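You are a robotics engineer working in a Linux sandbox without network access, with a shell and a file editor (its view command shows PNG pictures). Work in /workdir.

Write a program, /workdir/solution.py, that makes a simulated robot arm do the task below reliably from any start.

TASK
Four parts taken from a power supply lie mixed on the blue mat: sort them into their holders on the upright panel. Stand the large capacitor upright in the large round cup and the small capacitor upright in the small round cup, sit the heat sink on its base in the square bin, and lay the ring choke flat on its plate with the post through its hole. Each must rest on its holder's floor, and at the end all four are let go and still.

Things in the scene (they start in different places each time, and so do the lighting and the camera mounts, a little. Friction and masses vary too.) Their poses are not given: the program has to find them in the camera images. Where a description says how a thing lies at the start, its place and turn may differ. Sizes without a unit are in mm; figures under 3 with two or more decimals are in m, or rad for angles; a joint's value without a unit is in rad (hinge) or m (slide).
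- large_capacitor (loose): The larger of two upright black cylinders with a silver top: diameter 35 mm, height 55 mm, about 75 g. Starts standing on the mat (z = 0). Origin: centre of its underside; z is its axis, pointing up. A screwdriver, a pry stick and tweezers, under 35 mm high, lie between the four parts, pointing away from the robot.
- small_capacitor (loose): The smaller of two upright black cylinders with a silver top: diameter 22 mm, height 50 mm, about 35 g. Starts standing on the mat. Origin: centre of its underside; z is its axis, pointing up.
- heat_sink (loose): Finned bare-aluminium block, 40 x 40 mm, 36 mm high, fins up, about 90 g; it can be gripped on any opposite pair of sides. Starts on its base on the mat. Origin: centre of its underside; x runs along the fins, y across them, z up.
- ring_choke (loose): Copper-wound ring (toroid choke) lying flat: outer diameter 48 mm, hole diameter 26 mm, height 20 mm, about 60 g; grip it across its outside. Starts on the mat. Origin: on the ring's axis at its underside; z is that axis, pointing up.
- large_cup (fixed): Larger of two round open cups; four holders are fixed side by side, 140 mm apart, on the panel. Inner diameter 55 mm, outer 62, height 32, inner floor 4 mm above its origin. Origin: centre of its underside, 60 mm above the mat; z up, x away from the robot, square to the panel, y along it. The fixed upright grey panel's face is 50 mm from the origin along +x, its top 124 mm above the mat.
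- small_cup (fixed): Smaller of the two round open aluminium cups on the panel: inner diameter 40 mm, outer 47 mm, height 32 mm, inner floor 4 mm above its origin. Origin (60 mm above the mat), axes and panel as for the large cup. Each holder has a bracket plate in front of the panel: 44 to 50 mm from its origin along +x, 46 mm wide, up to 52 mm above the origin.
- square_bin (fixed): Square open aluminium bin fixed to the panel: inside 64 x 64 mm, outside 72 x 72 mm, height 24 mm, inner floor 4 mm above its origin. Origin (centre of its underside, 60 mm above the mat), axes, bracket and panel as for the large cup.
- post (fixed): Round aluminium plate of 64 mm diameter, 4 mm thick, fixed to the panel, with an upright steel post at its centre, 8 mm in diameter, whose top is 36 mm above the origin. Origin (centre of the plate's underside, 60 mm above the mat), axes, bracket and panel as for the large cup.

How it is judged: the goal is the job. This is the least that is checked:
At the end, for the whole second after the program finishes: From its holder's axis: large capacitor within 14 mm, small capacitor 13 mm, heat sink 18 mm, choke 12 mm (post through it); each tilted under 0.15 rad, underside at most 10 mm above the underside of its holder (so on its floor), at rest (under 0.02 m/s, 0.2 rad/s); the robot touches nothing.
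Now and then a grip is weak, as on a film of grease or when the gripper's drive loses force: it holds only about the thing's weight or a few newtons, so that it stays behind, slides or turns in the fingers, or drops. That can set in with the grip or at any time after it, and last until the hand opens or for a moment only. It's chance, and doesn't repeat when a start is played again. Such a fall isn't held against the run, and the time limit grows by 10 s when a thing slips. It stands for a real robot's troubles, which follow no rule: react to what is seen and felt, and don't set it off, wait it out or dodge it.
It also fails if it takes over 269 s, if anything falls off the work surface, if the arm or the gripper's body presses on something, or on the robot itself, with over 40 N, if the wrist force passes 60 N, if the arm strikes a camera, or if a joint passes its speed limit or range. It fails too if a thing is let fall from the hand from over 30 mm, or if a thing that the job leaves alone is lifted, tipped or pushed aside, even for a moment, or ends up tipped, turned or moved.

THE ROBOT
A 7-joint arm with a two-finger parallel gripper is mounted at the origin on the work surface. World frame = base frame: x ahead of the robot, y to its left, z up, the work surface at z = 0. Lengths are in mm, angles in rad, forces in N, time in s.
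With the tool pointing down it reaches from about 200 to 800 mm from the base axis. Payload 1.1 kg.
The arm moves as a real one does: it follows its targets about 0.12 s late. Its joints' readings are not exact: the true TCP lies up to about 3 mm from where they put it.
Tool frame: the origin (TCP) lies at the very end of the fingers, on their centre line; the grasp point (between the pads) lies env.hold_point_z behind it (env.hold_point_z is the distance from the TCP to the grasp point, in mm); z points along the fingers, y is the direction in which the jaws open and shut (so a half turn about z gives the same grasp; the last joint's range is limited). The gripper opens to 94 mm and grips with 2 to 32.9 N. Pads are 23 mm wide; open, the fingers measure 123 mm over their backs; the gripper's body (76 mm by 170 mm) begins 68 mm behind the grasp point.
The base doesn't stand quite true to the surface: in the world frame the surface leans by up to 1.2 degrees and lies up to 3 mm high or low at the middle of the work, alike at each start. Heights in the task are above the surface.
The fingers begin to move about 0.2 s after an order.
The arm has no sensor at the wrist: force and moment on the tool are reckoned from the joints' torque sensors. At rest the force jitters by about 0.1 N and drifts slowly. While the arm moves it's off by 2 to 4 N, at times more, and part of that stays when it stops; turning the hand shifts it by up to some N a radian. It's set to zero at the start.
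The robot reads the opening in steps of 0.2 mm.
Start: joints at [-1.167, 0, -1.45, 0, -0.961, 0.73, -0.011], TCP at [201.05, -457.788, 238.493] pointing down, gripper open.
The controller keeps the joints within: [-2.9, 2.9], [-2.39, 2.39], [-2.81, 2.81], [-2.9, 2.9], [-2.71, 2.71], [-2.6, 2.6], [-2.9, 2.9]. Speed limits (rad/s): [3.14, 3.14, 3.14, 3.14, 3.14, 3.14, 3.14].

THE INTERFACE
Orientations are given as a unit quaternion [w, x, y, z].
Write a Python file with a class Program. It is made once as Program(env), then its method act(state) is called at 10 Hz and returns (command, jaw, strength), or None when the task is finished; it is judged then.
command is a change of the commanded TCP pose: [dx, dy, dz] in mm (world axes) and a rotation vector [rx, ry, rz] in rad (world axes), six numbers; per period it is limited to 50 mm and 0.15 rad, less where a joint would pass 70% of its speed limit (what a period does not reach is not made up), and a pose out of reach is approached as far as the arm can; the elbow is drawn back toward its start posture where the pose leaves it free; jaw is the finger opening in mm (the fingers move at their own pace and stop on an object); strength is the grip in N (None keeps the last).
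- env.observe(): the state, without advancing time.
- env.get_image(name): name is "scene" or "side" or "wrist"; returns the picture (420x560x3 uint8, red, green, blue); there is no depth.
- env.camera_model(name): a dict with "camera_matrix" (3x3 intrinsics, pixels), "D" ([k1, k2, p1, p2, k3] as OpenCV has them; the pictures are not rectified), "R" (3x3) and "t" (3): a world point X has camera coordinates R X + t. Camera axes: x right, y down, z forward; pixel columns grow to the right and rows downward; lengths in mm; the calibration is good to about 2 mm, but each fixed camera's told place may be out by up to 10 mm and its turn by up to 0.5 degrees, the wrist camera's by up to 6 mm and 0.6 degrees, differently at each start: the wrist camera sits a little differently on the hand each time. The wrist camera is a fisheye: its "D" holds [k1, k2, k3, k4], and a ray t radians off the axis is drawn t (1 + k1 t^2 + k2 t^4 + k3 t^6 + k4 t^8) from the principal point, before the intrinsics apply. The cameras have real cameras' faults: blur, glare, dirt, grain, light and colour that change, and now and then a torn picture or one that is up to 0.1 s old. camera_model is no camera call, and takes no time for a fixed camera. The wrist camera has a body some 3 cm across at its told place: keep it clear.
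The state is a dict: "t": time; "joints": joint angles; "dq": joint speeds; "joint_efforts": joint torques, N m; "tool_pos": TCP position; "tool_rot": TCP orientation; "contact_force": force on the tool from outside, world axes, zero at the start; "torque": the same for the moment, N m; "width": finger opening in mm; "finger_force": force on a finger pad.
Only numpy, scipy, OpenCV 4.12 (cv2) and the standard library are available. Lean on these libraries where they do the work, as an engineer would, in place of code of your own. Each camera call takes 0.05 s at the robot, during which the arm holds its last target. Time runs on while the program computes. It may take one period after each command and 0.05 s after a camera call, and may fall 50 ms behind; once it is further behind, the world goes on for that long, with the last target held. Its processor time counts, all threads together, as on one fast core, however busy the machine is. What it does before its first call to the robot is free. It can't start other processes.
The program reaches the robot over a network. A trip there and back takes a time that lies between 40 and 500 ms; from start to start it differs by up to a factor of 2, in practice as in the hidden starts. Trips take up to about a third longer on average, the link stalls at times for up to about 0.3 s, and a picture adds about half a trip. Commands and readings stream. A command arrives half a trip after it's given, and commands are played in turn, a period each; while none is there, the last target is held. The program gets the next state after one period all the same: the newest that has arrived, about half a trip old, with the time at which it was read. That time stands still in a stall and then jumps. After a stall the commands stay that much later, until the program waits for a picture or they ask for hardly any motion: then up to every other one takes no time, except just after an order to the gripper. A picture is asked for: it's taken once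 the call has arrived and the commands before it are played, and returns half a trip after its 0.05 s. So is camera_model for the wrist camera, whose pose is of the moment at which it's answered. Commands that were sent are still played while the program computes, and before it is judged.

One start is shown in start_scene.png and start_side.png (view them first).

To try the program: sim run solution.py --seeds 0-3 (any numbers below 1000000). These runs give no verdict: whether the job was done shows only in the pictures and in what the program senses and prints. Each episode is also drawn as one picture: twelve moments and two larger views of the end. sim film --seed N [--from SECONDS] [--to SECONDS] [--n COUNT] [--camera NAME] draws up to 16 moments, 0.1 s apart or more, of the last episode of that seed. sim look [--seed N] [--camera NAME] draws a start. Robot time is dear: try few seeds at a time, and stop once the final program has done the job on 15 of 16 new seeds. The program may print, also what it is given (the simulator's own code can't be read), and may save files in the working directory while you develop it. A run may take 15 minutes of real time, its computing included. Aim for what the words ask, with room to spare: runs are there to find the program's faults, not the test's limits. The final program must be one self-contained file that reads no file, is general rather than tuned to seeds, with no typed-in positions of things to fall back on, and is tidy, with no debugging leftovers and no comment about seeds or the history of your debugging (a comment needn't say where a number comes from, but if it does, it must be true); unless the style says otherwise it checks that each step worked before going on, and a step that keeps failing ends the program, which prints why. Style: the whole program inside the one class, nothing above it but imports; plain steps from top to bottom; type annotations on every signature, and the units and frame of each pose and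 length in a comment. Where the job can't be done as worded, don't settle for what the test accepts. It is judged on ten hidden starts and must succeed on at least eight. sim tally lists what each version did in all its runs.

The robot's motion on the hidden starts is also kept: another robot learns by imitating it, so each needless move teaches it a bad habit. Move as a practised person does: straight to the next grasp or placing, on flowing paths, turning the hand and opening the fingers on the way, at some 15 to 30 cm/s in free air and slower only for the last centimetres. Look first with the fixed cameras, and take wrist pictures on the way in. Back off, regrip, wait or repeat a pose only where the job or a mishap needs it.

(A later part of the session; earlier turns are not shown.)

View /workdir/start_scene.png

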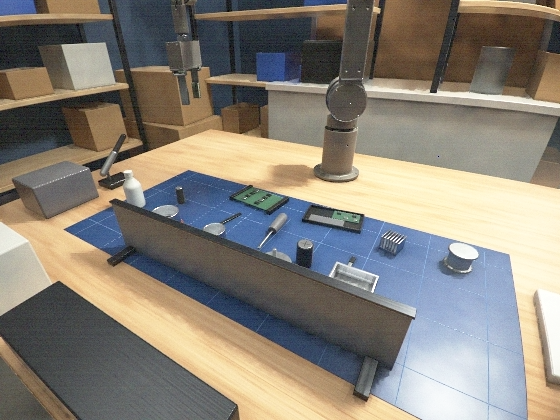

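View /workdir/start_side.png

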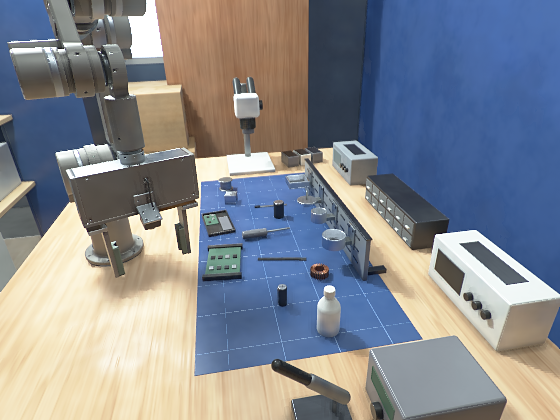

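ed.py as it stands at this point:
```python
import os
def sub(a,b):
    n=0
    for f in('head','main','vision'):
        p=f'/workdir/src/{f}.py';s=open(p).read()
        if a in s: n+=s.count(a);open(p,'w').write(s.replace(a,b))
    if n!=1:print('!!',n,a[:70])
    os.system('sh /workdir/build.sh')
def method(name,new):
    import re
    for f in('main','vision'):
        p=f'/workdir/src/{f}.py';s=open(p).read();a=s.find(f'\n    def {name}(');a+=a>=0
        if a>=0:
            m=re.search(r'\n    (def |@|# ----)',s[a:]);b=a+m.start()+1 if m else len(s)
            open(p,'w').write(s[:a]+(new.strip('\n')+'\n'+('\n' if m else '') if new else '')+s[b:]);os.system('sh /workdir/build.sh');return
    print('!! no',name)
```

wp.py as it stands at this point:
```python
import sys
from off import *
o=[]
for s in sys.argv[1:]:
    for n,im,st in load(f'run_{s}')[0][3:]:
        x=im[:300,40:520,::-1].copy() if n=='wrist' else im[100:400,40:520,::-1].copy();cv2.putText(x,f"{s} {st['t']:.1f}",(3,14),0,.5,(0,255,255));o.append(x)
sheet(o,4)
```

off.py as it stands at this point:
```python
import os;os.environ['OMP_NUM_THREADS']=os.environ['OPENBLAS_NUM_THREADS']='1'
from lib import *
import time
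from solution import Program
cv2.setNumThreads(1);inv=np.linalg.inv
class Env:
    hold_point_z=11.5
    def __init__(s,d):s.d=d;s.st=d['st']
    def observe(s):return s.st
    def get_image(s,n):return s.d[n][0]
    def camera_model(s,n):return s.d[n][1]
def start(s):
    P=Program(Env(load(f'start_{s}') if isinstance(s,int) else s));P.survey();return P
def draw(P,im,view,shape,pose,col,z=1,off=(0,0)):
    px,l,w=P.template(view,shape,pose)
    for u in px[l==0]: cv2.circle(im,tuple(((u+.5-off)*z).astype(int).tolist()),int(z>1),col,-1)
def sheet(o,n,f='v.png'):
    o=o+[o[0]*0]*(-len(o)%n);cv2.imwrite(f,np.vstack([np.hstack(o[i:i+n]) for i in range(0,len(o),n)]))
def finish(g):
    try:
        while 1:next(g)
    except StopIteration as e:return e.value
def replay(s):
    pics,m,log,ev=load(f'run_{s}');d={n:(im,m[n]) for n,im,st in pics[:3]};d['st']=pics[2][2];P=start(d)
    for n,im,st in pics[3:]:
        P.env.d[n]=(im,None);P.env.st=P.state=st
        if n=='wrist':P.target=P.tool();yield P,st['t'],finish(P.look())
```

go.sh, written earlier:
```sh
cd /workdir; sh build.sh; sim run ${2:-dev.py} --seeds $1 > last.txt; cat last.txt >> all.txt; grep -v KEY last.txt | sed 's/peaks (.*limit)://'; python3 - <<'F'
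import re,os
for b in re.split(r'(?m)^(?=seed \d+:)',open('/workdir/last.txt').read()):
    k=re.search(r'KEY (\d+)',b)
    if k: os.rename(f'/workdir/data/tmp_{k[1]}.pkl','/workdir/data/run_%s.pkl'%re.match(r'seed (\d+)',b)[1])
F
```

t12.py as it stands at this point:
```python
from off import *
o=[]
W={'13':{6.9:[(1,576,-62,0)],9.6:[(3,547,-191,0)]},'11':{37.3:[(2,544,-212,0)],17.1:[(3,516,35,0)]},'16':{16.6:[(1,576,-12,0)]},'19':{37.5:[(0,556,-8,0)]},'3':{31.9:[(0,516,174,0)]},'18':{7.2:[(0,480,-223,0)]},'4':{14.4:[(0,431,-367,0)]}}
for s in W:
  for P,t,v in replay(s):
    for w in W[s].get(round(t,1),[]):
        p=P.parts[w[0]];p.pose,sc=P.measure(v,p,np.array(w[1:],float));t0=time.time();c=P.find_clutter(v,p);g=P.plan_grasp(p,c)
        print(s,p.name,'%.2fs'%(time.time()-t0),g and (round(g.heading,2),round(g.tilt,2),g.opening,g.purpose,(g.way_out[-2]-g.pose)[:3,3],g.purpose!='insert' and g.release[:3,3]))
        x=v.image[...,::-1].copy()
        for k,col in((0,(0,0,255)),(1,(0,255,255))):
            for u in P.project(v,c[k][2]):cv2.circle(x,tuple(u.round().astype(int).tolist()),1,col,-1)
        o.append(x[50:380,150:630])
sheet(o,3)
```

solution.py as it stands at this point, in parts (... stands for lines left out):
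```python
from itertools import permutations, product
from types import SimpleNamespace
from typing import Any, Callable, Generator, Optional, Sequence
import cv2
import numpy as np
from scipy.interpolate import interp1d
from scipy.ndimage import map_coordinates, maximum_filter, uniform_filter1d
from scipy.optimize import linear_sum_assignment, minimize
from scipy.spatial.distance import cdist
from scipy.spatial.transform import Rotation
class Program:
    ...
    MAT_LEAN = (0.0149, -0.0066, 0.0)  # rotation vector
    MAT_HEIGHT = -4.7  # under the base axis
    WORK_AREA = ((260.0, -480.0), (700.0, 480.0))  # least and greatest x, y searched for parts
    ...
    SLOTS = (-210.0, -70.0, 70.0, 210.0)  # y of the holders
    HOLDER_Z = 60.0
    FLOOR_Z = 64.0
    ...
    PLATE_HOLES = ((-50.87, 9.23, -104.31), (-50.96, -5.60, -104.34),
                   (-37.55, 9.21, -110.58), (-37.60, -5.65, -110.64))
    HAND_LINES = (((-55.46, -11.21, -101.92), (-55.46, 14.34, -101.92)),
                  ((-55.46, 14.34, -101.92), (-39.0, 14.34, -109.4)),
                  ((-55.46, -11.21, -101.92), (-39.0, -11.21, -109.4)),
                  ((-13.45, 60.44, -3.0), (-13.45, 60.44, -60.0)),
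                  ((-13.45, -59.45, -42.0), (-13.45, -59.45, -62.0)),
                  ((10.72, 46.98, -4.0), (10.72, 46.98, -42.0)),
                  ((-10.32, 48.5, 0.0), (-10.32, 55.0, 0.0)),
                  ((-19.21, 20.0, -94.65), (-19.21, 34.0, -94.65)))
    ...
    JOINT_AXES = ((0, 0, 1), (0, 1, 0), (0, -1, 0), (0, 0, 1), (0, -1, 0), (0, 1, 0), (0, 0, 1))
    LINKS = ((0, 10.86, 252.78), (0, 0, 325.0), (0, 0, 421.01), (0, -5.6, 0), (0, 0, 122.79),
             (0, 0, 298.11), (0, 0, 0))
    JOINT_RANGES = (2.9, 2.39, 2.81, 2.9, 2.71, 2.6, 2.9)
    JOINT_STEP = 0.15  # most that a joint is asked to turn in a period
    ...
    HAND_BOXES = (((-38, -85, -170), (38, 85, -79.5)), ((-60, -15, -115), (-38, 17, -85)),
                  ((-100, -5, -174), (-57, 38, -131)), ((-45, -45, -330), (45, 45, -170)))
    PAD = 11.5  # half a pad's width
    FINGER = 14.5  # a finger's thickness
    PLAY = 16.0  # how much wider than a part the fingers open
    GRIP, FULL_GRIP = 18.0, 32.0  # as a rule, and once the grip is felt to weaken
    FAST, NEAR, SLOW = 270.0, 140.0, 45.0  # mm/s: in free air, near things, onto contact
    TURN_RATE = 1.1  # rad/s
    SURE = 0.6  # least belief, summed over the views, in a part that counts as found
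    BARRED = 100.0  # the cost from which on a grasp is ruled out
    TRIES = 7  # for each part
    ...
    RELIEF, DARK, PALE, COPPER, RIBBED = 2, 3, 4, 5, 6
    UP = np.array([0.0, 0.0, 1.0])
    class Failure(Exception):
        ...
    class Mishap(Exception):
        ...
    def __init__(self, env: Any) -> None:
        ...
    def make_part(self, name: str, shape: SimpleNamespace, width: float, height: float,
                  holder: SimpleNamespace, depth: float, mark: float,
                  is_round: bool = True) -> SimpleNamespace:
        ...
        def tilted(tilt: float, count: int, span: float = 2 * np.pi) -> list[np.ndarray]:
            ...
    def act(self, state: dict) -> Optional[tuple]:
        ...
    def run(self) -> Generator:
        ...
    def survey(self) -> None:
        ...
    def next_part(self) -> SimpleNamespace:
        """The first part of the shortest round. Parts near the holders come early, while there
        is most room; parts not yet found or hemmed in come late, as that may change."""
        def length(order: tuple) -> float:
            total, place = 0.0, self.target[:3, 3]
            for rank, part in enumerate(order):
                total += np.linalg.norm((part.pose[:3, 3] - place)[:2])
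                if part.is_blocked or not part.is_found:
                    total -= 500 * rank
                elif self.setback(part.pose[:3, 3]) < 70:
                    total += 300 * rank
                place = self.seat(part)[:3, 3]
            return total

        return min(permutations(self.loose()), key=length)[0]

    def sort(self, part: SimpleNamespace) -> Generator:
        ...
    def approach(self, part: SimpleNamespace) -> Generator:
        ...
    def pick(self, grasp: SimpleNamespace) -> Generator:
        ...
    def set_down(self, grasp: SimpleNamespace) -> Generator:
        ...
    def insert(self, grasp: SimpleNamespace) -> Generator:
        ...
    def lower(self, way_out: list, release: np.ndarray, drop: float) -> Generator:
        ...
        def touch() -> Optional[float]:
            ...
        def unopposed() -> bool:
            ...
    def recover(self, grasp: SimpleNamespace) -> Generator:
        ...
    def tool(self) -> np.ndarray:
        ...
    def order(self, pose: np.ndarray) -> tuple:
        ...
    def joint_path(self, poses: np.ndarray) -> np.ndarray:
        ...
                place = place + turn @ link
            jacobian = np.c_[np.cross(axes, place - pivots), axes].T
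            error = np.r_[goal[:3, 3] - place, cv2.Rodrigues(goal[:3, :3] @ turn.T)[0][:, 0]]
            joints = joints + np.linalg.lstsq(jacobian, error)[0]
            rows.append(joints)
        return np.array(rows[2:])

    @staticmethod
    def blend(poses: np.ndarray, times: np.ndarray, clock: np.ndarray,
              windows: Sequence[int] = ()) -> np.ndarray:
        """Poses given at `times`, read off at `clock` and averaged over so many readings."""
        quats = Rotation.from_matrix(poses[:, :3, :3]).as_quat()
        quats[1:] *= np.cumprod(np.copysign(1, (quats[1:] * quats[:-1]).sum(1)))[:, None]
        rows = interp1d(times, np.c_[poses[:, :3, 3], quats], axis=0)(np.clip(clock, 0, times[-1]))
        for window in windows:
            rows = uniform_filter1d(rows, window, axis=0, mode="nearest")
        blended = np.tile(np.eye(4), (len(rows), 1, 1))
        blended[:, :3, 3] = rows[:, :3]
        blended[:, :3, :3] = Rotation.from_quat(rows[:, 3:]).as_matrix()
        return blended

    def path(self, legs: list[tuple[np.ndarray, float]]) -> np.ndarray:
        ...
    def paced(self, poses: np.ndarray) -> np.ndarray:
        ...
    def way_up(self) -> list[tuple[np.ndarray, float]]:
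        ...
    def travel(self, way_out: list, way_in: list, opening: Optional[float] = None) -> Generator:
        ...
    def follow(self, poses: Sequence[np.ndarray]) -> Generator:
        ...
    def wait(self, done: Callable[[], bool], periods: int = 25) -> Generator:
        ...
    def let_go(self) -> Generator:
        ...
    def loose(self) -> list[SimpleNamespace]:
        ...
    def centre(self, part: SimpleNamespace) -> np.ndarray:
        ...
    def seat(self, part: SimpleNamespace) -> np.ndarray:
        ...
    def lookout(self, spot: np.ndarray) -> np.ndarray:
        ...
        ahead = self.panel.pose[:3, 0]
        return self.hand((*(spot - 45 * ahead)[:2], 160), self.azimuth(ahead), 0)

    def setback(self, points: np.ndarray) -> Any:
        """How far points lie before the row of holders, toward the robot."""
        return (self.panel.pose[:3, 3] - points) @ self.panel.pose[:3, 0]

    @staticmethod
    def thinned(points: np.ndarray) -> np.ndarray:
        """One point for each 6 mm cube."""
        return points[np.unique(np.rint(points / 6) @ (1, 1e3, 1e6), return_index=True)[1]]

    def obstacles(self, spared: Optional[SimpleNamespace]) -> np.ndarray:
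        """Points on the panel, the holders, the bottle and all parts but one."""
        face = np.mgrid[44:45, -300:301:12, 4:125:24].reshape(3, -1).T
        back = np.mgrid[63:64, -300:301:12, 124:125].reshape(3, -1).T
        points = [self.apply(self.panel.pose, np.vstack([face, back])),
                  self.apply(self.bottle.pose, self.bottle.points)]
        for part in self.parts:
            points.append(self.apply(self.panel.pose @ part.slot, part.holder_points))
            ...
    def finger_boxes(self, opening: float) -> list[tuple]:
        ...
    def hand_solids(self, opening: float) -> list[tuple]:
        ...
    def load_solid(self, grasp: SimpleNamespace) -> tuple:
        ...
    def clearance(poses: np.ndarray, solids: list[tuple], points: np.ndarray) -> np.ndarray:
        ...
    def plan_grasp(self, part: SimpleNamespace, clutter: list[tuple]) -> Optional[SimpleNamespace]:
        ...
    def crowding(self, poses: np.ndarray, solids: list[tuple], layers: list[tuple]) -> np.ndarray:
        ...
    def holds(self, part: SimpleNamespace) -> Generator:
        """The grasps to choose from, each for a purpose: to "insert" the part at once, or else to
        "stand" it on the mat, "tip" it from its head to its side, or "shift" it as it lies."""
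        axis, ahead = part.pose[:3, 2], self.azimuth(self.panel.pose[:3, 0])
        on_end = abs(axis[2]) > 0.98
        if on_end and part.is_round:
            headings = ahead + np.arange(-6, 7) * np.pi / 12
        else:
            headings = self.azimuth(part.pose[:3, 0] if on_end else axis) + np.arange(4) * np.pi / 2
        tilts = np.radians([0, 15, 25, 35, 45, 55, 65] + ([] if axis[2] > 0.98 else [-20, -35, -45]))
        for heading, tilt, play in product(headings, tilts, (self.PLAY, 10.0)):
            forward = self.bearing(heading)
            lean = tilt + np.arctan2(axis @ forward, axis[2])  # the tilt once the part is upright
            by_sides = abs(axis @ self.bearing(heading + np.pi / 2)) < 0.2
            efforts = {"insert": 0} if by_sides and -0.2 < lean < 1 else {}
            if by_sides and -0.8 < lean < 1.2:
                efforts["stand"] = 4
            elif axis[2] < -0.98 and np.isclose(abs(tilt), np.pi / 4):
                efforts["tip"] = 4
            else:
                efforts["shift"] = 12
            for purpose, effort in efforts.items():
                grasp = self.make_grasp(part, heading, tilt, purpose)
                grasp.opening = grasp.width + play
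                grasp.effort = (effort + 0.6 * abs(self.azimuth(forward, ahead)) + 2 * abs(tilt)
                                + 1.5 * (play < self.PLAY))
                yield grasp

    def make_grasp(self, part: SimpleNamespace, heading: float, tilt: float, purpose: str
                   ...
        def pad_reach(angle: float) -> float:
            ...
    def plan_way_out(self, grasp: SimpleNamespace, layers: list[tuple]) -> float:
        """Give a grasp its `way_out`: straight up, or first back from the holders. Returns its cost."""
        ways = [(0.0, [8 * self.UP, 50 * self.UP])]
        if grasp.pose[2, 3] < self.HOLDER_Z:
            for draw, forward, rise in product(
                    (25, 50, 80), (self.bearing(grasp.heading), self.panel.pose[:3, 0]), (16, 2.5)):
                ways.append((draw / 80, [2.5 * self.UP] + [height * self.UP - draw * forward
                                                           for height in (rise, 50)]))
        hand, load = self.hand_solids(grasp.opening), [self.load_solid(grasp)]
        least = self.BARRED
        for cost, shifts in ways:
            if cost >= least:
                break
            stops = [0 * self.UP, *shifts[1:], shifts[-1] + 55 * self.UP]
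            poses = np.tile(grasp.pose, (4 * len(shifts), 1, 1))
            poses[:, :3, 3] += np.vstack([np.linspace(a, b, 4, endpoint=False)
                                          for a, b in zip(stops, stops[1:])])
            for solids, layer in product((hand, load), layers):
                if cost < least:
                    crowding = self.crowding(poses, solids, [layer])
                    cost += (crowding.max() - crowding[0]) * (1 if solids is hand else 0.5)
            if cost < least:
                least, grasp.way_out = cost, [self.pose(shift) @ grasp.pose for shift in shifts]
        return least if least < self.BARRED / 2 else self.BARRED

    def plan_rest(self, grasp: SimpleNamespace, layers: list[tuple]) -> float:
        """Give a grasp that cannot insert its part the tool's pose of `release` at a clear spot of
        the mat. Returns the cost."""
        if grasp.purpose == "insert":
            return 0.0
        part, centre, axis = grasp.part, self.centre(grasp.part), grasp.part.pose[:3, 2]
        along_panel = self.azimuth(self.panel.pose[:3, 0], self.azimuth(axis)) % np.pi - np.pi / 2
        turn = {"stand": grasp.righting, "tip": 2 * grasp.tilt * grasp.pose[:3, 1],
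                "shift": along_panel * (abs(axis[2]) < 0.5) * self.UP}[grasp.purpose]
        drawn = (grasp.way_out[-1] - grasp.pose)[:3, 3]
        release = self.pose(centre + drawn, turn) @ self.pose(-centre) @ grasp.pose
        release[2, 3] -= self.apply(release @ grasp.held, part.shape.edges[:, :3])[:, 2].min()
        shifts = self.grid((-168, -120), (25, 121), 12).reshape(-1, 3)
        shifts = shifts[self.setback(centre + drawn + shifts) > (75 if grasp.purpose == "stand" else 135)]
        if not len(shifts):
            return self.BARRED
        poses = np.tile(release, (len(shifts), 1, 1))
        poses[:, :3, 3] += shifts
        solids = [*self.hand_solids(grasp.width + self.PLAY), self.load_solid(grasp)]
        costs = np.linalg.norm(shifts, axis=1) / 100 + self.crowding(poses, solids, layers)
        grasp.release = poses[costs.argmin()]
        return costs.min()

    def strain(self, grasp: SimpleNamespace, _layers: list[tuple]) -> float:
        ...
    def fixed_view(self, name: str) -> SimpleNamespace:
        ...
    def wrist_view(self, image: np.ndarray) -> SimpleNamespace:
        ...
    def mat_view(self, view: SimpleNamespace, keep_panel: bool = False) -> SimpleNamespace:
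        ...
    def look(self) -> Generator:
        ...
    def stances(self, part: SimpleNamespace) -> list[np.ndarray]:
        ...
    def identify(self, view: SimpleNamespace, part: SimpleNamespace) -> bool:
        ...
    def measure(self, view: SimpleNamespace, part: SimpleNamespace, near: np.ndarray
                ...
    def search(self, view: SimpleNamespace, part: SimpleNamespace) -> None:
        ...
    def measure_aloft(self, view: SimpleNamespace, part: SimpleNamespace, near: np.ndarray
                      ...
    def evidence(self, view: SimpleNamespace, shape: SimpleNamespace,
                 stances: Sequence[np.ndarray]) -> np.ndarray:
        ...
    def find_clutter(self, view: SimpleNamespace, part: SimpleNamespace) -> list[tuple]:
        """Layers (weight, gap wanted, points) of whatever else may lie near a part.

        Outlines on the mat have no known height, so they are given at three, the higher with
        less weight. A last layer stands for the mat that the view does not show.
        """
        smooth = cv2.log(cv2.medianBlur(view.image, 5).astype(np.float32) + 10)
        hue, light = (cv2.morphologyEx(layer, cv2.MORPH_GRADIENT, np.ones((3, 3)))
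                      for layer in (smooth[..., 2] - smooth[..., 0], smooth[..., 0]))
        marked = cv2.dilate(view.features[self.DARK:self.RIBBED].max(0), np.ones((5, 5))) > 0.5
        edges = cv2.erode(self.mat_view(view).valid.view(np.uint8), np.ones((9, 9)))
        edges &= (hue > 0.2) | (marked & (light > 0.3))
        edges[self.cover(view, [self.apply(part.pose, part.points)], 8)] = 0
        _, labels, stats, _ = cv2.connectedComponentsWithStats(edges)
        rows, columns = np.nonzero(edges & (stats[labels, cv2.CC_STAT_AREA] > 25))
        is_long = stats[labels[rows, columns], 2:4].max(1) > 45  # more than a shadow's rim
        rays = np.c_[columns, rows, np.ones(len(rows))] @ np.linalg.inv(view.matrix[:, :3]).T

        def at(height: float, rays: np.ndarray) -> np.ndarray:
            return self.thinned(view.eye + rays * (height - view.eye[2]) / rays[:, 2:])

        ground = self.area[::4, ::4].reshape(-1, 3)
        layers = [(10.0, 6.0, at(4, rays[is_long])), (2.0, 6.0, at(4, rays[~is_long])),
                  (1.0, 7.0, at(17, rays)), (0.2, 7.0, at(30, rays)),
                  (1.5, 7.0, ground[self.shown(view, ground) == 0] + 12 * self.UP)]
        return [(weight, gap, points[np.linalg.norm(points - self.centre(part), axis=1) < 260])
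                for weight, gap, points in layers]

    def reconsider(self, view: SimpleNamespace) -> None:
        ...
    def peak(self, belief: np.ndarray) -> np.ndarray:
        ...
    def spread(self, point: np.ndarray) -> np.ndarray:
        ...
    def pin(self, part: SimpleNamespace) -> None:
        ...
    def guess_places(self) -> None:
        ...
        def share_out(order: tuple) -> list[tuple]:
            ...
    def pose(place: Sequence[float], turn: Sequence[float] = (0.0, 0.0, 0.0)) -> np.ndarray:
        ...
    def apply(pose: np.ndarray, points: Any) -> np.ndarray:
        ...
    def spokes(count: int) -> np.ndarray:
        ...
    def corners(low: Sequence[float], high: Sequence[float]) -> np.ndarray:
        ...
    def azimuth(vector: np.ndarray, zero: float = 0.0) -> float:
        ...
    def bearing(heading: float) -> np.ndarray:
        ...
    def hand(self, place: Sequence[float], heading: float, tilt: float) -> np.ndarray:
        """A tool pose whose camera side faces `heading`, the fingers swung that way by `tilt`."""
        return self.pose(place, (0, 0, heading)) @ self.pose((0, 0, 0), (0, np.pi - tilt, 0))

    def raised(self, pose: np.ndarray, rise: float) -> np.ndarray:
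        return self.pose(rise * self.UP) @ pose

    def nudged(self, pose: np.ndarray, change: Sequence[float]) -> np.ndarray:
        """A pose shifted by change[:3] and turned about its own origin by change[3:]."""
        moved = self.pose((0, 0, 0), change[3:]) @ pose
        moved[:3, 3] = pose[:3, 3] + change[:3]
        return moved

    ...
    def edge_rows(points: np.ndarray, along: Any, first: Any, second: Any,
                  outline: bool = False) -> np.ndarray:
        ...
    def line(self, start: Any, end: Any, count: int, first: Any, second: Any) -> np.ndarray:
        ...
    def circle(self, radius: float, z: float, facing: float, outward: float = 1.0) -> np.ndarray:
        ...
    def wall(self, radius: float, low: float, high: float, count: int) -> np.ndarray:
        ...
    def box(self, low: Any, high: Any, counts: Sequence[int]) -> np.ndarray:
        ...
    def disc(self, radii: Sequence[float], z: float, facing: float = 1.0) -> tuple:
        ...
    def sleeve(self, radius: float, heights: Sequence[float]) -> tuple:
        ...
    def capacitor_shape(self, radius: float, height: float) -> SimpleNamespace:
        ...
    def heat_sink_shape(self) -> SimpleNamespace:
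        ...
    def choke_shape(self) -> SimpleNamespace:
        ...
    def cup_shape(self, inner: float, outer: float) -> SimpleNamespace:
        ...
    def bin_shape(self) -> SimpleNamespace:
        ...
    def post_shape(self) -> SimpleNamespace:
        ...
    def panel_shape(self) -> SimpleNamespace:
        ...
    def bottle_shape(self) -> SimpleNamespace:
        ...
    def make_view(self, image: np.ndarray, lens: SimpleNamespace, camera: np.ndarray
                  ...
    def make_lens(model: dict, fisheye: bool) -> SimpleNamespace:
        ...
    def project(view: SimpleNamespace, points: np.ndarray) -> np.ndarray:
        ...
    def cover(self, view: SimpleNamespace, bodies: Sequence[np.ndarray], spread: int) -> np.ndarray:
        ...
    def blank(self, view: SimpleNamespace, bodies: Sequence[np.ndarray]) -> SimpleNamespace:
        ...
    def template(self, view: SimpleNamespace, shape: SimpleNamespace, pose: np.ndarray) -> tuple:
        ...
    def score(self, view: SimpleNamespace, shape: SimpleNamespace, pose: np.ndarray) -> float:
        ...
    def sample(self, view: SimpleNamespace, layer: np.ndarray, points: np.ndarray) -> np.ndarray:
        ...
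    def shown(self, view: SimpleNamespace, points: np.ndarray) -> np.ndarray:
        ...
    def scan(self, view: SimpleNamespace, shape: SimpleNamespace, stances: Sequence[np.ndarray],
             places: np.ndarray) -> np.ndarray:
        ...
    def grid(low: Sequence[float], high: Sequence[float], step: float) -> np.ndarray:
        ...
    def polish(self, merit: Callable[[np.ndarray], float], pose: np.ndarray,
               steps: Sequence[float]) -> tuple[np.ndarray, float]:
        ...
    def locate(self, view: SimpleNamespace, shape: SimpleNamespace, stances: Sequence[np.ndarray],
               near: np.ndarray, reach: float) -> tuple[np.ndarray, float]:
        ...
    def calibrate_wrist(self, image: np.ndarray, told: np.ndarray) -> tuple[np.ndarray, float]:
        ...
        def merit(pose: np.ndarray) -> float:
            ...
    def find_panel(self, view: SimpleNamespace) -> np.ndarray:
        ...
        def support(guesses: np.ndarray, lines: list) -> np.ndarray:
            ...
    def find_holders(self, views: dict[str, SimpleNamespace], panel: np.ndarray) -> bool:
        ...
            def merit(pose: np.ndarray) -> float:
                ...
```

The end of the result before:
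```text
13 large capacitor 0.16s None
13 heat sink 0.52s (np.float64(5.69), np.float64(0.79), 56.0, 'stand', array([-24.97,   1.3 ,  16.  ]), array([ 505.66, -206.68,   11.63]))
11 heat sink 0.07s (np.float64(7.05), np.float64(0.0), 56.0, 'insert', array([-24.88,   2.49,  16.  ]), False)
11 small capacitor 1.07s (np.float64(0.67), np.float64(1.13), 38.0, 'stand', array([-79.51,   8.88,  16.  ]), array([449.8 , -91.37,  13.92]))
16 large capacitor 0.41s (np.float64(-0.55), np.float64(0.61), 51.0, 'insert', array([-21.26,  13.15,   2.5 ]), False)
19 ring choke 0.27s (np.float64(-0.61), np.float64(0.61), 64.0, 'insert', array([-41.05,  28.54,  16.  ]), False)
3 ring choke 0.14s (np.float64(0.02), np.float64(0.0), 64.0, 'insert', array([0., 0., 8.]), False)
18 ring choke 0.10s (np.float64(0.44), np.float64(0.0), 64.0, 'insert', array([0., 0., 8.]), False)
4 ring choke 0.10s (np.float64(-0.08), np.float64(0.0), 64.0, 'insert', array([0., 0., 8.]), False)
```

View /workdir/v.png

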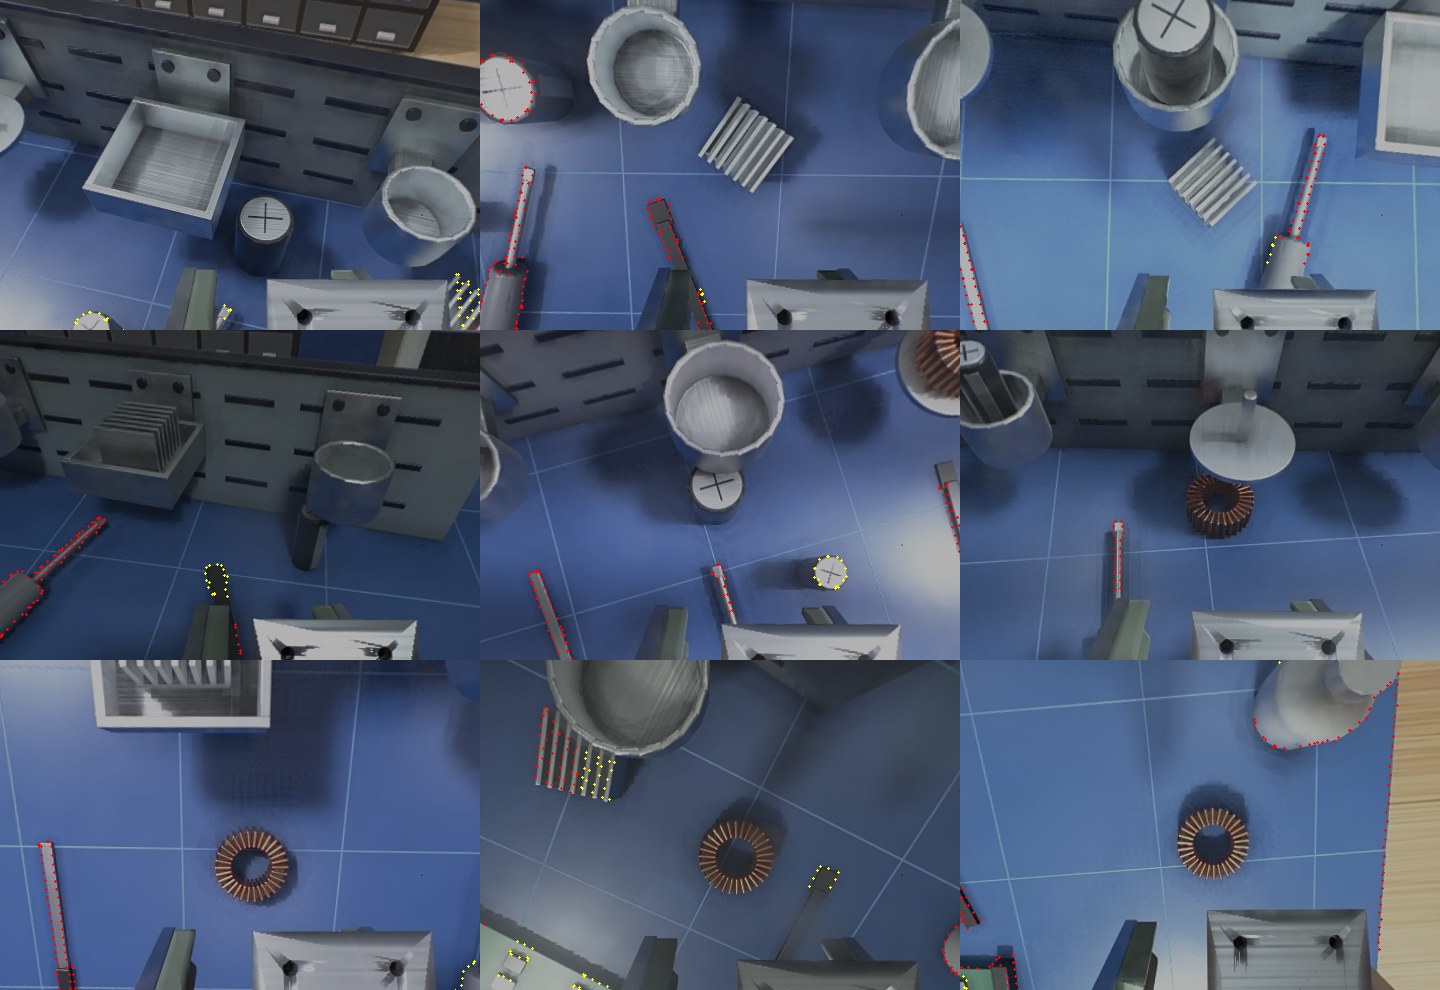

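```bash
cd /workdir; python3 - <<'E'
from ed import *
sub("""        edges &= (hue > 0.2) | (marked & (light > 0.3))
""","""        blueness = np.clip(np.median(smooth[::8, ::8, 2] - smooth[::8, ::8, 0]), 0.35, 0.7)
        edges &= (hue > 0.27 * blueness) | (marked & (light > 0.45 * blueness))
""")
sub("        is_long = stats[labels[rows, columns], 2:4].max(1) > 45  # more than a shadow's rim\n","")
sub("def at(height: float, rays: np.ndarray)","def at(height: float)")
sub("""[(10.0, 6.0, at(4, rays[is_long])), (2.0, 6.0, at(4, rays[~is_long])),
                  (1.0, 7.0, at(17, rays)), (0.2, 7.0, at(30, rays)),""","""[(10.0, 6.0, at(4)), (1.0, 7.0, at(17)), (0.2, 7.0, at(30)),""")
sub("""            stops = [0 * self.UP, *shifts[1:], shifts[-1] + 55 * self.UP]
            poses = np.tile(grasp.pose, (4 * len(shifts), 1, 1))
            poses[:, :3, 3] += np.vstack([np.linspace(a, b, 4, endpoint=False)
                                          for a, b in zip(stops, stops[1:])])
""","""            stops = [0 * self.UP, *shifts, shifts[-1] + 55 * self.UP]
            counts = np.ceil(abs(np.diff(stops, axis=0)) @ (0.12, 0.12, 0.07)).astype(int)
            poses = self.shifted(grasp.pose, np.vstack(
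                [np.linspace(*leg, endpoint=False) for leg in zip(stops, stops[1:], counts)]))
""")
sub("""        poses = np.tile(release, (len(shifts), 1, 1))
        poses[:, :3, 3] += shifts
""","""        poses = self.shifted(release, shifts)
""")
sub("    def nudged(",'''    @staticmethod
    def shifted(pose: np.ndarray, shifts: np.ndarray) -> np.ndarray:
        """Copies of a pose, one for each shift."""
        poses = np.tile(pose, (len(shifts), 1, 1))
        poses[:, :3, 3] += shifts
        return poses

    def nudged(''')
sub("+ 2 * abs(tilt)\n","+ 1.5 * abs(tilt)\n");sub("+ 1.5 * (play < self.PLAY))","+ 1.5 * tilt ** 4 + 1.5 * (play < self.PLAY))")
sub("""                    total += 300 * rank
""","""                    total += 300 * rank + 1500 * any(in_way(p, part) for p in order[rank + 1:])
""")
sub("        def length(order","""        def in_way(other: SimpleNamespace, part: SimpleNamespace) -> bool:
            there, here = self.centre(other), self.centre(part)
            return np.linalg.norm(there - here) < 140 and self.setback(there) > self.setback(here)

        def length(order""")
E
sed -i 's/((0,(0,0,255)),(1,(0,255,255)))/((0,(0,0,255)),)/' t12.py; python3 t12.py | sed 's/np.float64//g';  sh go.sh 13,11,1 | cut -c1-150; cp v.png v2.png; python3 wp.py 13 11
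```

View /workdir/v.png

```text
13 large capacitor 0.16s None
13 heat sink 0.48s ((5.69), (0.79), 56.0, 'stand', array([-24.97,   1.3 ,  16.  ]), array([ 505.66, -206.68,   11.63]))
11 heat sink 0.08s ((7.05), (0.0), 56.0, 'insert', array([-24.88,   2.49,  16.  ]), False)
11 small capacitor 1.19s ((0.41), (1.13), 38.0, 'stand', array([-79.51,   8.88,  16.  ]), array([ 463.2 , -105.7 ,   13.92]))
16 large capacitor 0.92s ((-0.55), (0.44), 51.0, 'insert', array([-21.26,  13.15,   2.5 ]), False)
19 ring choke 0.33s ((-0.61), (0.61), 64.0, 'insert', array([-41.05,  28.54,  16.  ]), False)
3 ring choke 0.13s ((0.02), (0.0), 64.0, 'insert', array([0., 0., 8.]), False)
18 ring choke 0.19s ((0.44), (0.0), 64.0, 'insert', array([0., 0., 8.]), False)
4 ring choke 0.13s ((-0.08), (0.0), 64.0, 'insert', array([0., 0., 8.]), False)
seed 13: ran (80.52 s, 8.24 s of it while the program computed)
   {'wrist_N': 23.88, 'joint_speed': 0.46}
  printed:
    2.7 survey [582.65 -73.12] [('r', [468, 252], 1.8), ('l', [572, -68], 1.0), ('s', [488, 16], 1.9), ('h', [544, -196], 0.6)]
    7.6 measure ring choke [474.32 254.99   0.  ] axis [0. 0. 1.] score 1.72
    7.6 pick head -0.05 tilt 0.00 open 64 out [ 0.  0. 50.] 
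    14.0 lower 1.0
    17.0 measure small capacitor [491.17  14.2    0.  ] axis [0. 0. 1.] score 1.46
    17.0 measure large capacitor [485.89  14.5    0.  ] axis [0. 0. 1.] score 0.28
    17.0 pick head -0.05 tilt 0.00 open 38 out [ 0.  0. 50.] 
    23.5 lower 0.7
    26.6 measure heat sink [ 544.75 -191.38    0.  ] axis [0. 0. 1.] score 1.95
    26.6 pick head 5.68 tilt 1.13 open 56 out [-25.   1.  50.] ('stand', array([ 504.35, -303.85,   13.92]))
    The heat sink: the fingers did not close on its sides; looking for it.
    53.1 recover [ 553.4  -197.75   14.69] 30.504
    57.9 aloft [ 0.21 12.35  0.  ] axis [0. 0. 1.] score 0.58
    57.9 aloft [-8.3   0.92  0.  ] axis [0. 0. 1.] score 0.45
    57.9 measure heat sink [ 581.59 -212.32    0.  ] axis [0. 0. 1.] score 1.15
    57.9 recovered False [ 572. -196.    0.] 1.1792819316368808
    63.6 measure heat sink [ 585.91 -230.53   20.  ] axis [-0.25  0.97  0.  ] score 1.06
    66.3 measure large capacitor [456.09 -27.29   0.  ] axis [0. 0. 1.] score 0.24
    67.2 measure large capacitor [457.57 -15.35   0.  ] axis [0. 0. 1.] score 0.33
    69.1 measure large capacitor [577.44 -65.89   0.  ] axis [0. 0. 1.] score 1.75
    71.0 measure large capacitor [577.19 -64.4    0.  ] axis [0. 0. 1.] score 1.77
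    72.9 measure large capacitor [578.77 -64.18   0.  ] axis [0. 0. 1.] score 1.71
    74.8 measure large capacitor [576.54 -64.37   0.  ] axis [0. 0. 1.] score 1.74
    76.8 measure large capacitor [577.23 -64.29   0.  ] axis [0. 0. 1.] score 1.74
    78.6 measure large capacitor [577.53 -64.57   0.  ] axis [0. 0. 1.] score 1.74
    Stopped: gave up on the large capacitor: it was not found; the hand had no room to take it; the hand had no room to take it; the hand had no room 
seed 11: ran (56.58 s, 2.66 s of it while the program computed)
   {'wrist_N': 8.87, 'joint_speed': 0.47}
  printed:
    3.2 survey [566.7  -14.59] [('r', [388, 368], 1.9), ('l', [396, -376], 3.1), ('s', [544, -212], 2.0), ('h', [520, 32], 1.0)]
    6.5 measure large capacitor [ 396.71 -371.33    0.  ] axis [0. 0. 1.] score 1.40
    6.5 measure small capacitor [ 391.16 -367.49    0.  ] axis [0. 0. 1.] score 0.71
    6.5 pick head -0.09 tilt 0.00 open 51 out [ 0.  0. 50.] 
    14.2 lower 1.2
    17.7 measure heat sink [517.25  36.77   0.  ] axis [0. 0. 1.] score 2.01
    17.7 pick head 7.06 tilt 0.26 open 56 out [-18. -18.  50.] 
    24.0 lower 1.0
    27.2 measure small capacitor [ 546.54 -204.45    0.  ] axis [0. 0. 1.] score 1.36
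    27.2 pick head 0.69 tilt 1.13 open 38 out [-62. -51.  50.] ('stand', array([ 456.91, -320.78,   13.92]))
    34.1 lower 0.0
    38.2 measure small capacitor [ 450.81 -327.61    0.  ] axis [0. 0. 1.] score 1.41
    38.2 pick head -0.09 tilt 0.00 open 38 out [ 0.  0. 50.] 
    43.0 lower 1.1
    48.0 measure ring choke [390.88 372.78   0.  ] axis [0. 0. 1.] score 1.47
    48.0 pick head -0.09 tilt 0.00 open 64 out [ 0.  0. 50.] 
    53.2 lower 1.0
    All four parts are in their holders.
seed 1: ran (46.52 s, 2.25 s of it while the program computed)
   {'wrist_N': 11.03, 'joint_speed': 0.47}
  printed:
    3.1 survey [562.92 101.02] [('r', [564, -156], 1.0), ('l', [384, 280], 2.3), ('s', [316, -340], 2.7), ('h', [504, 408], 0.5)]
    6.5 measure small capacitor [ 314.42 -337.81    0.  ] axis [0. 0. 1.] score 1.39
    6.5 measure large capacitor [ 312.47 -343.98    0.  ] axis [0. 0. 1.] score 0.24
    6.5 pick head 0.09 tilt 0.00 open 38 out [ 0.  0. 50.] 
    14.8 lower 0.9
    18.2 measure heat sink [493.13   0.47   0.  ] axis [0. 0. 1.] score 1.71
    18.2 pick head 0.43 tilt 0.00 open 56 out [ 0.  0. 50.] 
    23.0 lower 0.9
    26.6 measure ring choke [ 558.61 -150.93    0.  ] axis [0. 0. 1.] score 2.09
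    26.6 pick head 0.87 tilt 0.44 open 64 out [-16. -19.  50.] 
    33.8 lower 1.1
    37.0 measure large capacitor [382.94 282.4    0.  ] axis [0. 0. 1.] score 1.51
    37.0 pick head 0.09 tilt 0.00 open 51 out [ 0.  0. 50.] 
    42.9 lower 0.8
    All four parts are in their holders.
seed 1 drawn, picture: /workdir/pics/film_47_1.png
seed 11 drawn, picture: /workdir/pics/film_47_11.png
seed 13 drawn, picture: /workdir/pics/film_47_13.png
3 run
```

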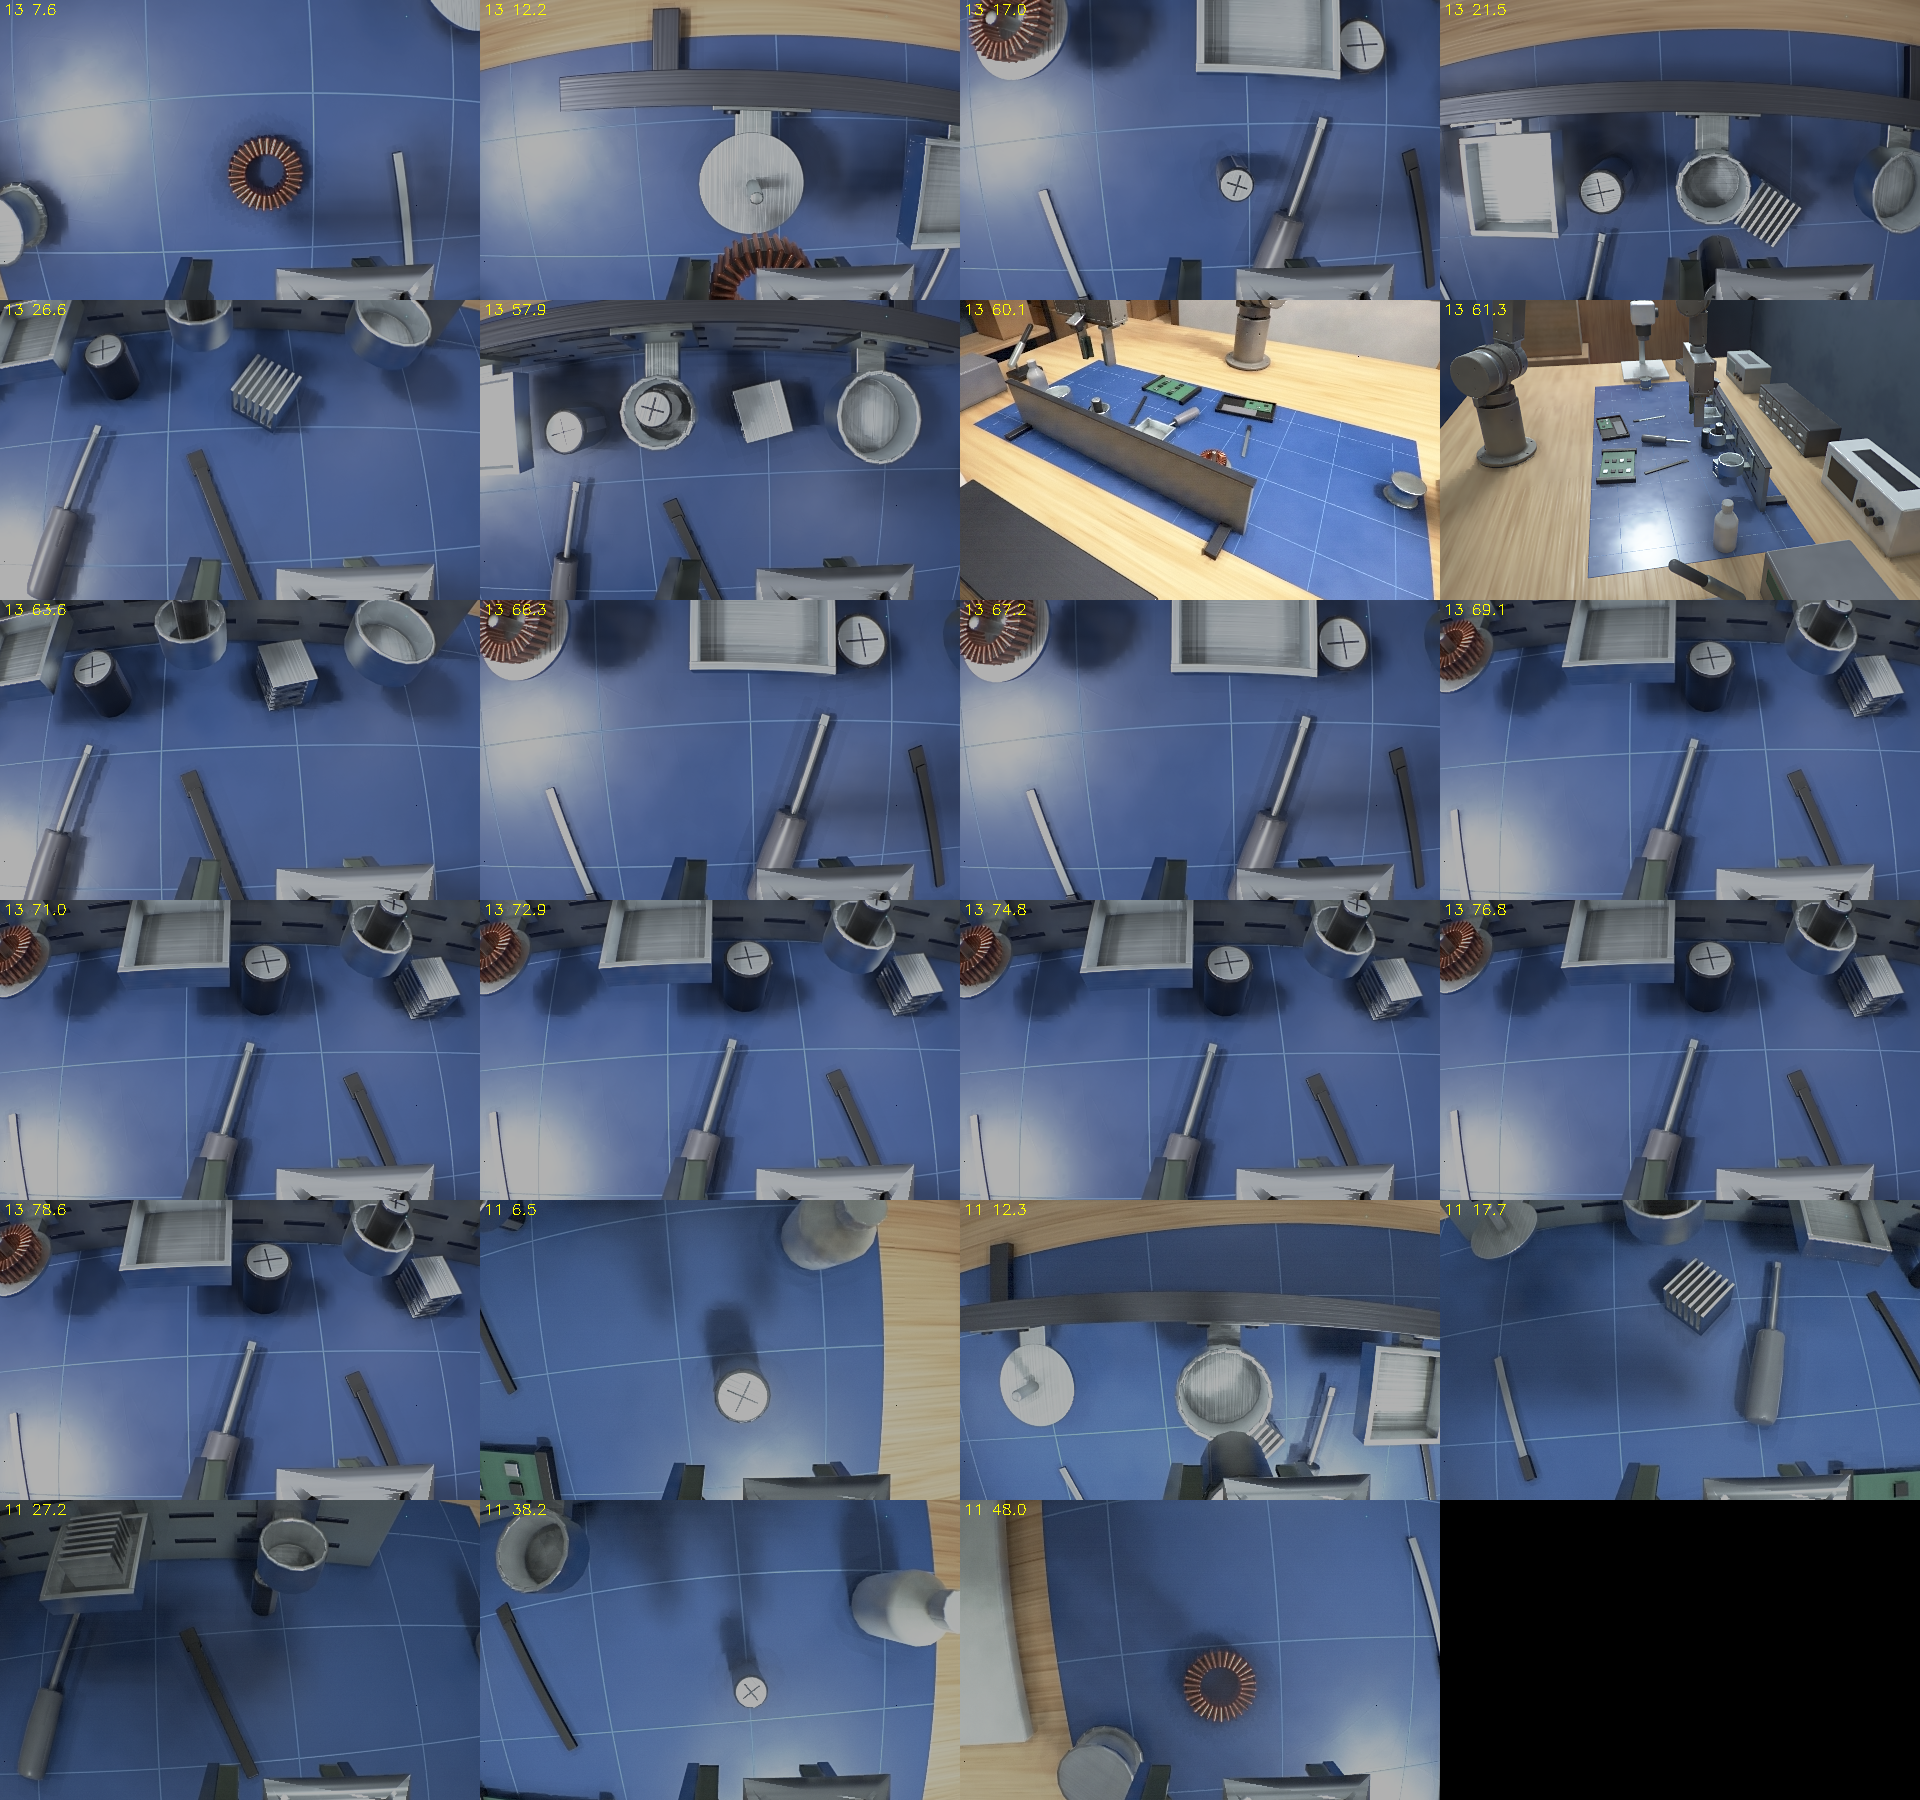

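```bash
cd /workdir; cat > t13.py <<'E'
from off import *
def sv(P,joints):
    turn, place, axes, pivots = np.eye(3), np.zeros(3), [], []
    for angle, axis, link in zip(joints, np.array(P.JOINT_AXES, float), P.LINKS):
        axes.append(turn @ axis);pivots.append(place);turn = turn @ cv2.Rodrigues(angle * axis)[0];place = place + turn @ link
    return np.linalg.svd(np.c_[np.cross(axes, place - pivots)/1000, axes])[1][-1]
if __name__=='__main__':
  P=Program(None)
  for s,a,b,k in((13,26,54,14),(11,27,38,7)):
    for i,(st,T,j) in enumerate(load(f'run_{s}')[2]):
        if a<st['t']<b and i%k==0: P.state=st;print('%.1f'%st['t'],st['joints'],'%.3f'%sv(P,st['joints']),P.tool()[:3,3].round(),T[:3,3].round(),st['contact_force'].round())
  for P,t,v in replay('13'):
    if abs(t-69.1)<.1:
        for k in(0,2):p=P.parts[k];p.pose=P.seat(p);p.is_placed=True
        p=P.parts[1];p.pose=P.pose((577,-64,0));L=[(14,9,P.obstacles(p)),*P.find_clutter(v,p)]
        for g in P.holds(p):
            c=[P.crowding(g.pose[None],P.hand_solids(g.opening),L)[0]]
            for f in(P.plan_way_out,P.plan_rest,P.strain):
                if sum(c)<100:c.append(f(g,L))
            if c[0]<100:print('%.2f %.2f'%(g.heading,g.tilt),g.opening,g.purpose,np.array(c),getattr(g,'release',np.eye(4))[:2,3])
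E
python3 t13.py
```

```text
28.3 [-0.63 -0.61 -2.45  0.39 -0.77 -0.12 -0.61] 0.083 [ 443. -190.   89.] [ 459. -190.   86.] [-0. -1. -2.]
29.7 [-0.46 -0.57 -2.49  0.17 -0.69 -0.31 -0.26] 0.033 [ 468. -191.   84.] [ 474. -191.   81.] [-0. -1. -3.]
31.1 [-0.3  -0.59 -2.59 -0.39 -0.45 -0.19  0.43] 0.030 [ 479. -191.   76.] [ 485. -192.   78.] [-1. -0. -2.]
32.5 [-0.31 -0.61 -2.7  -0.82 -0.09  0.08  0.87] 0.030 [ 490. -193.   80.] [ 492. -193.   75.] [-0.  0. -2.]
33.9 [-0.33 -0.57 -2.71 -1.41  0.02  0.15  1.48] 0.021 [ 493. -196.   75.] [ 499. -193.   73.] [-0.  1. -1.]
35.3 [-0.22 -0.49 -2.69 -1.79 -0.19  0.06  1.94] 0.032 [ 502. -194.   72.] [ 504. -194.   71.] [-1. -0. -3.]
36.7 [-0.15 -0.42 -2.69 -1.95 -0.32  0.02  2.16] 0.043 [ 507. -194.   70.] [ 510. -194.   68.] [-0.  0. -4.]
38.1 [-0.12 -0.36 -2.68 -2.06 -0.36  0.05  2.31] 0.052 [ 513. -195.   68.] [ 515. -195.   66.] [-2.  1. -3.]
39.4 [-0.11 -0.31 -2.67 -2.11 -0.36  0.1   2.39] 0.060 [ 517. -195.   66.] [ 518. -195.   63.] [-1.  0. -3.]
40.9 [-0.1  -0.27 -2.66 -2.15 -0.37  0.13  2.45] 0.066 [ 520. -195.   62.] [ 521. -195.   60.] [-1.  0. -3.]
42.3 [-0.09 -0.23 -2.65 -2.18 -0.38  0.16  2.5 ] 0.073 [ 523. -196.   59.] [ 524. -195.   57.] [ 0.  2. -3.]
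43.7 [-0.08 -0.19 -2.64 -2.2  -0.41  0.17  2.55] 0.079 [ 525. -196.   56.] [ 526. -196.   53.] [-1.  1. -4.]
45.1 [-0.07 -0.15 -2.63 -2.23 -0.43  0.18  2.58] 0.083 [ 527. -196.   52.] [ 527. -196.   48.] [-1. -0. -3.]
46.5 [-0.05 -0.12 -2.63 -2.24 -0.46  0.18  2.62] 0.087 [ 528. -196.   47.] [ 529. -196.   44.] [ 1. -0. -3.]
47.9 [-0.05 -0.08 -2.62 -2.26 -0.5   0.18  2.66] 0.092 [ 531. -198.   45.] [ 531. -196.   38.] [-3. -0.  4.]
49.3 [-0.04 -0.04 -2.6  -2.28 -0.53  0.17  2.69] 0.096 [ 536. -199.   45.] [ 533. -196.   33.] [-3.  1.  9.]
50.7 [-0.04  0.   -2.58 -2.31 -0.56  0.17  2.72] 0.102 [ 544. -201.   44.] [ 540. -197.   25.] [-4.  3. 17.]
52.1 [-0.04  0.07 -2.56 -2.33 -0.55  0.18  2.75] 0.105 [ 545. -195.   19.] [ 553. -197.   14.] [-1.  1. -3.]
53.5 [-0.05  0.12 -2.53 -2.35 -0.54  0.19  2.77] 0.111 [ 553. -198.   15.] [ 529. -196.   42.] [-2.  1. -4.]
28.2 [-0.76 -0.57 -2.29  0.37 -0.88  0.16 -0.79] 0.152 [ 394. -190.  106.] [ 421. -205.   94.] [-0.  0.  1.]
28.9 [-0.96 -0.43 -2.3   0.67 -0.82  0.25 -1.29] 0.183 [ 415. -199.   94.] [ 482. -242.   67.] [-2. -0.  2.]
29.6 [-1.15  0.26 -1.99  1.05 -0.76  0.61 -2.17] 0.221 [ 474. -235.   68.] [ 523. -224.   16.] [-2. -1.  1.]
30.3 [-1.09  0.56 -1.81  1.13 -0.76  0.65 -2.37] 0.223 [ 516. -231.   18.] [ 555. -198.   14.] [-2. -2.  0.]
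31.0 [-1.    0.57 -1.81  1.19 -0.76  0.58 -2.36] 0.223 [ 555. -199.   14.] [ 555. -198.   14.] [-1. -2.  1.]
31.7 [-1.    0.57 -1.81  1.19 -0.78  0.57 -2.36] 0.223 [ 555. -195.   14.] [ 513. -232.   16.] [-1. -1. -0.]
32.4 [-1.09  0.58 -1.79  1.13 -0.82  0.6  -2.37] 0.223 [ 521. -227.   17.] [ 472. -290.   64.] [-2. -1. -1.]
33.1 [-1.2   0.52 -1.73  1.05 -0.87  0.67 -2.31] 0.223 [ 481. -274.   66.] [ 457. -321.   12.] [-2.  0.  1.]
33.8 [-1.26  0.68 -1.61  1.01 -0.85  0.72 -2.36] 0.217 [ 456. -321.   18.] [ 457. -321.   11.] [-2. -1. -1.]
34.5 [-1.26  0.7  -1.6   1.01 -0.85  0.71 -2.37] 0.217 [ 456. -322.   14.] [ 457. -321.   14.] [-3. -1.  8.]
35.2 [-1.26  0.7  -1.6   1.01 -0.85  0.7  -2.37] 0.217 [ 457. -322.   13.] [ 457. -321.   42.] [-1. -1.  1.]
35.9 [-1.26  0.65 -1.6   1.01 -0.88  0.7  -2.34] 0.217 [ 459. -323.   35.] [ 444. -322.   88.] [-2. -2. -1.]
36.6 [-1.19  0.27 -1.75  0.82 -0.87  0.52 -1.87] 0.224 [ 443. -324.   89.] [ 425. -324.  106.] [ 0. -1.  1.]
37.3 [-0.81  0.09 -1.67  0.19 -0.84  0.47 -0.86] 0.224 [ 422. -326.  106.] [ 422. -325.  109.] [1. 0. 1.]
-0.06 0.96 51.0 stand [  0.79   4.56   1.05 100.  ] [464.48 -85.75]
-0.06 0.96 45.0 stand [  0.79   4.56   1.05 100.  ] [464.48 -85.75]
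-0.06 1.13 51.0 stand [  2.44   2.64   1.83 100.  ] [465.48 -85.8 ]
-0.06 1.13 45.0 stand [  2.44   2.64   1.83 100.  ] [465.48 -85.8 ]
0.21 0.96 51.0 stand [  9.04 100.  ] [0. 0.]
0.21 0.96 45.0 stand [  9.04 100.  ] [0. 0.]
0.21 1.13 51.0 stand [  2.23   1.62   1.87 100.  ] [454.26 -84.1 ]
0.21 1.13 45.0 stand [  2.23   1.62   1.87 100.  ] [454.26 -84.1 ]
```

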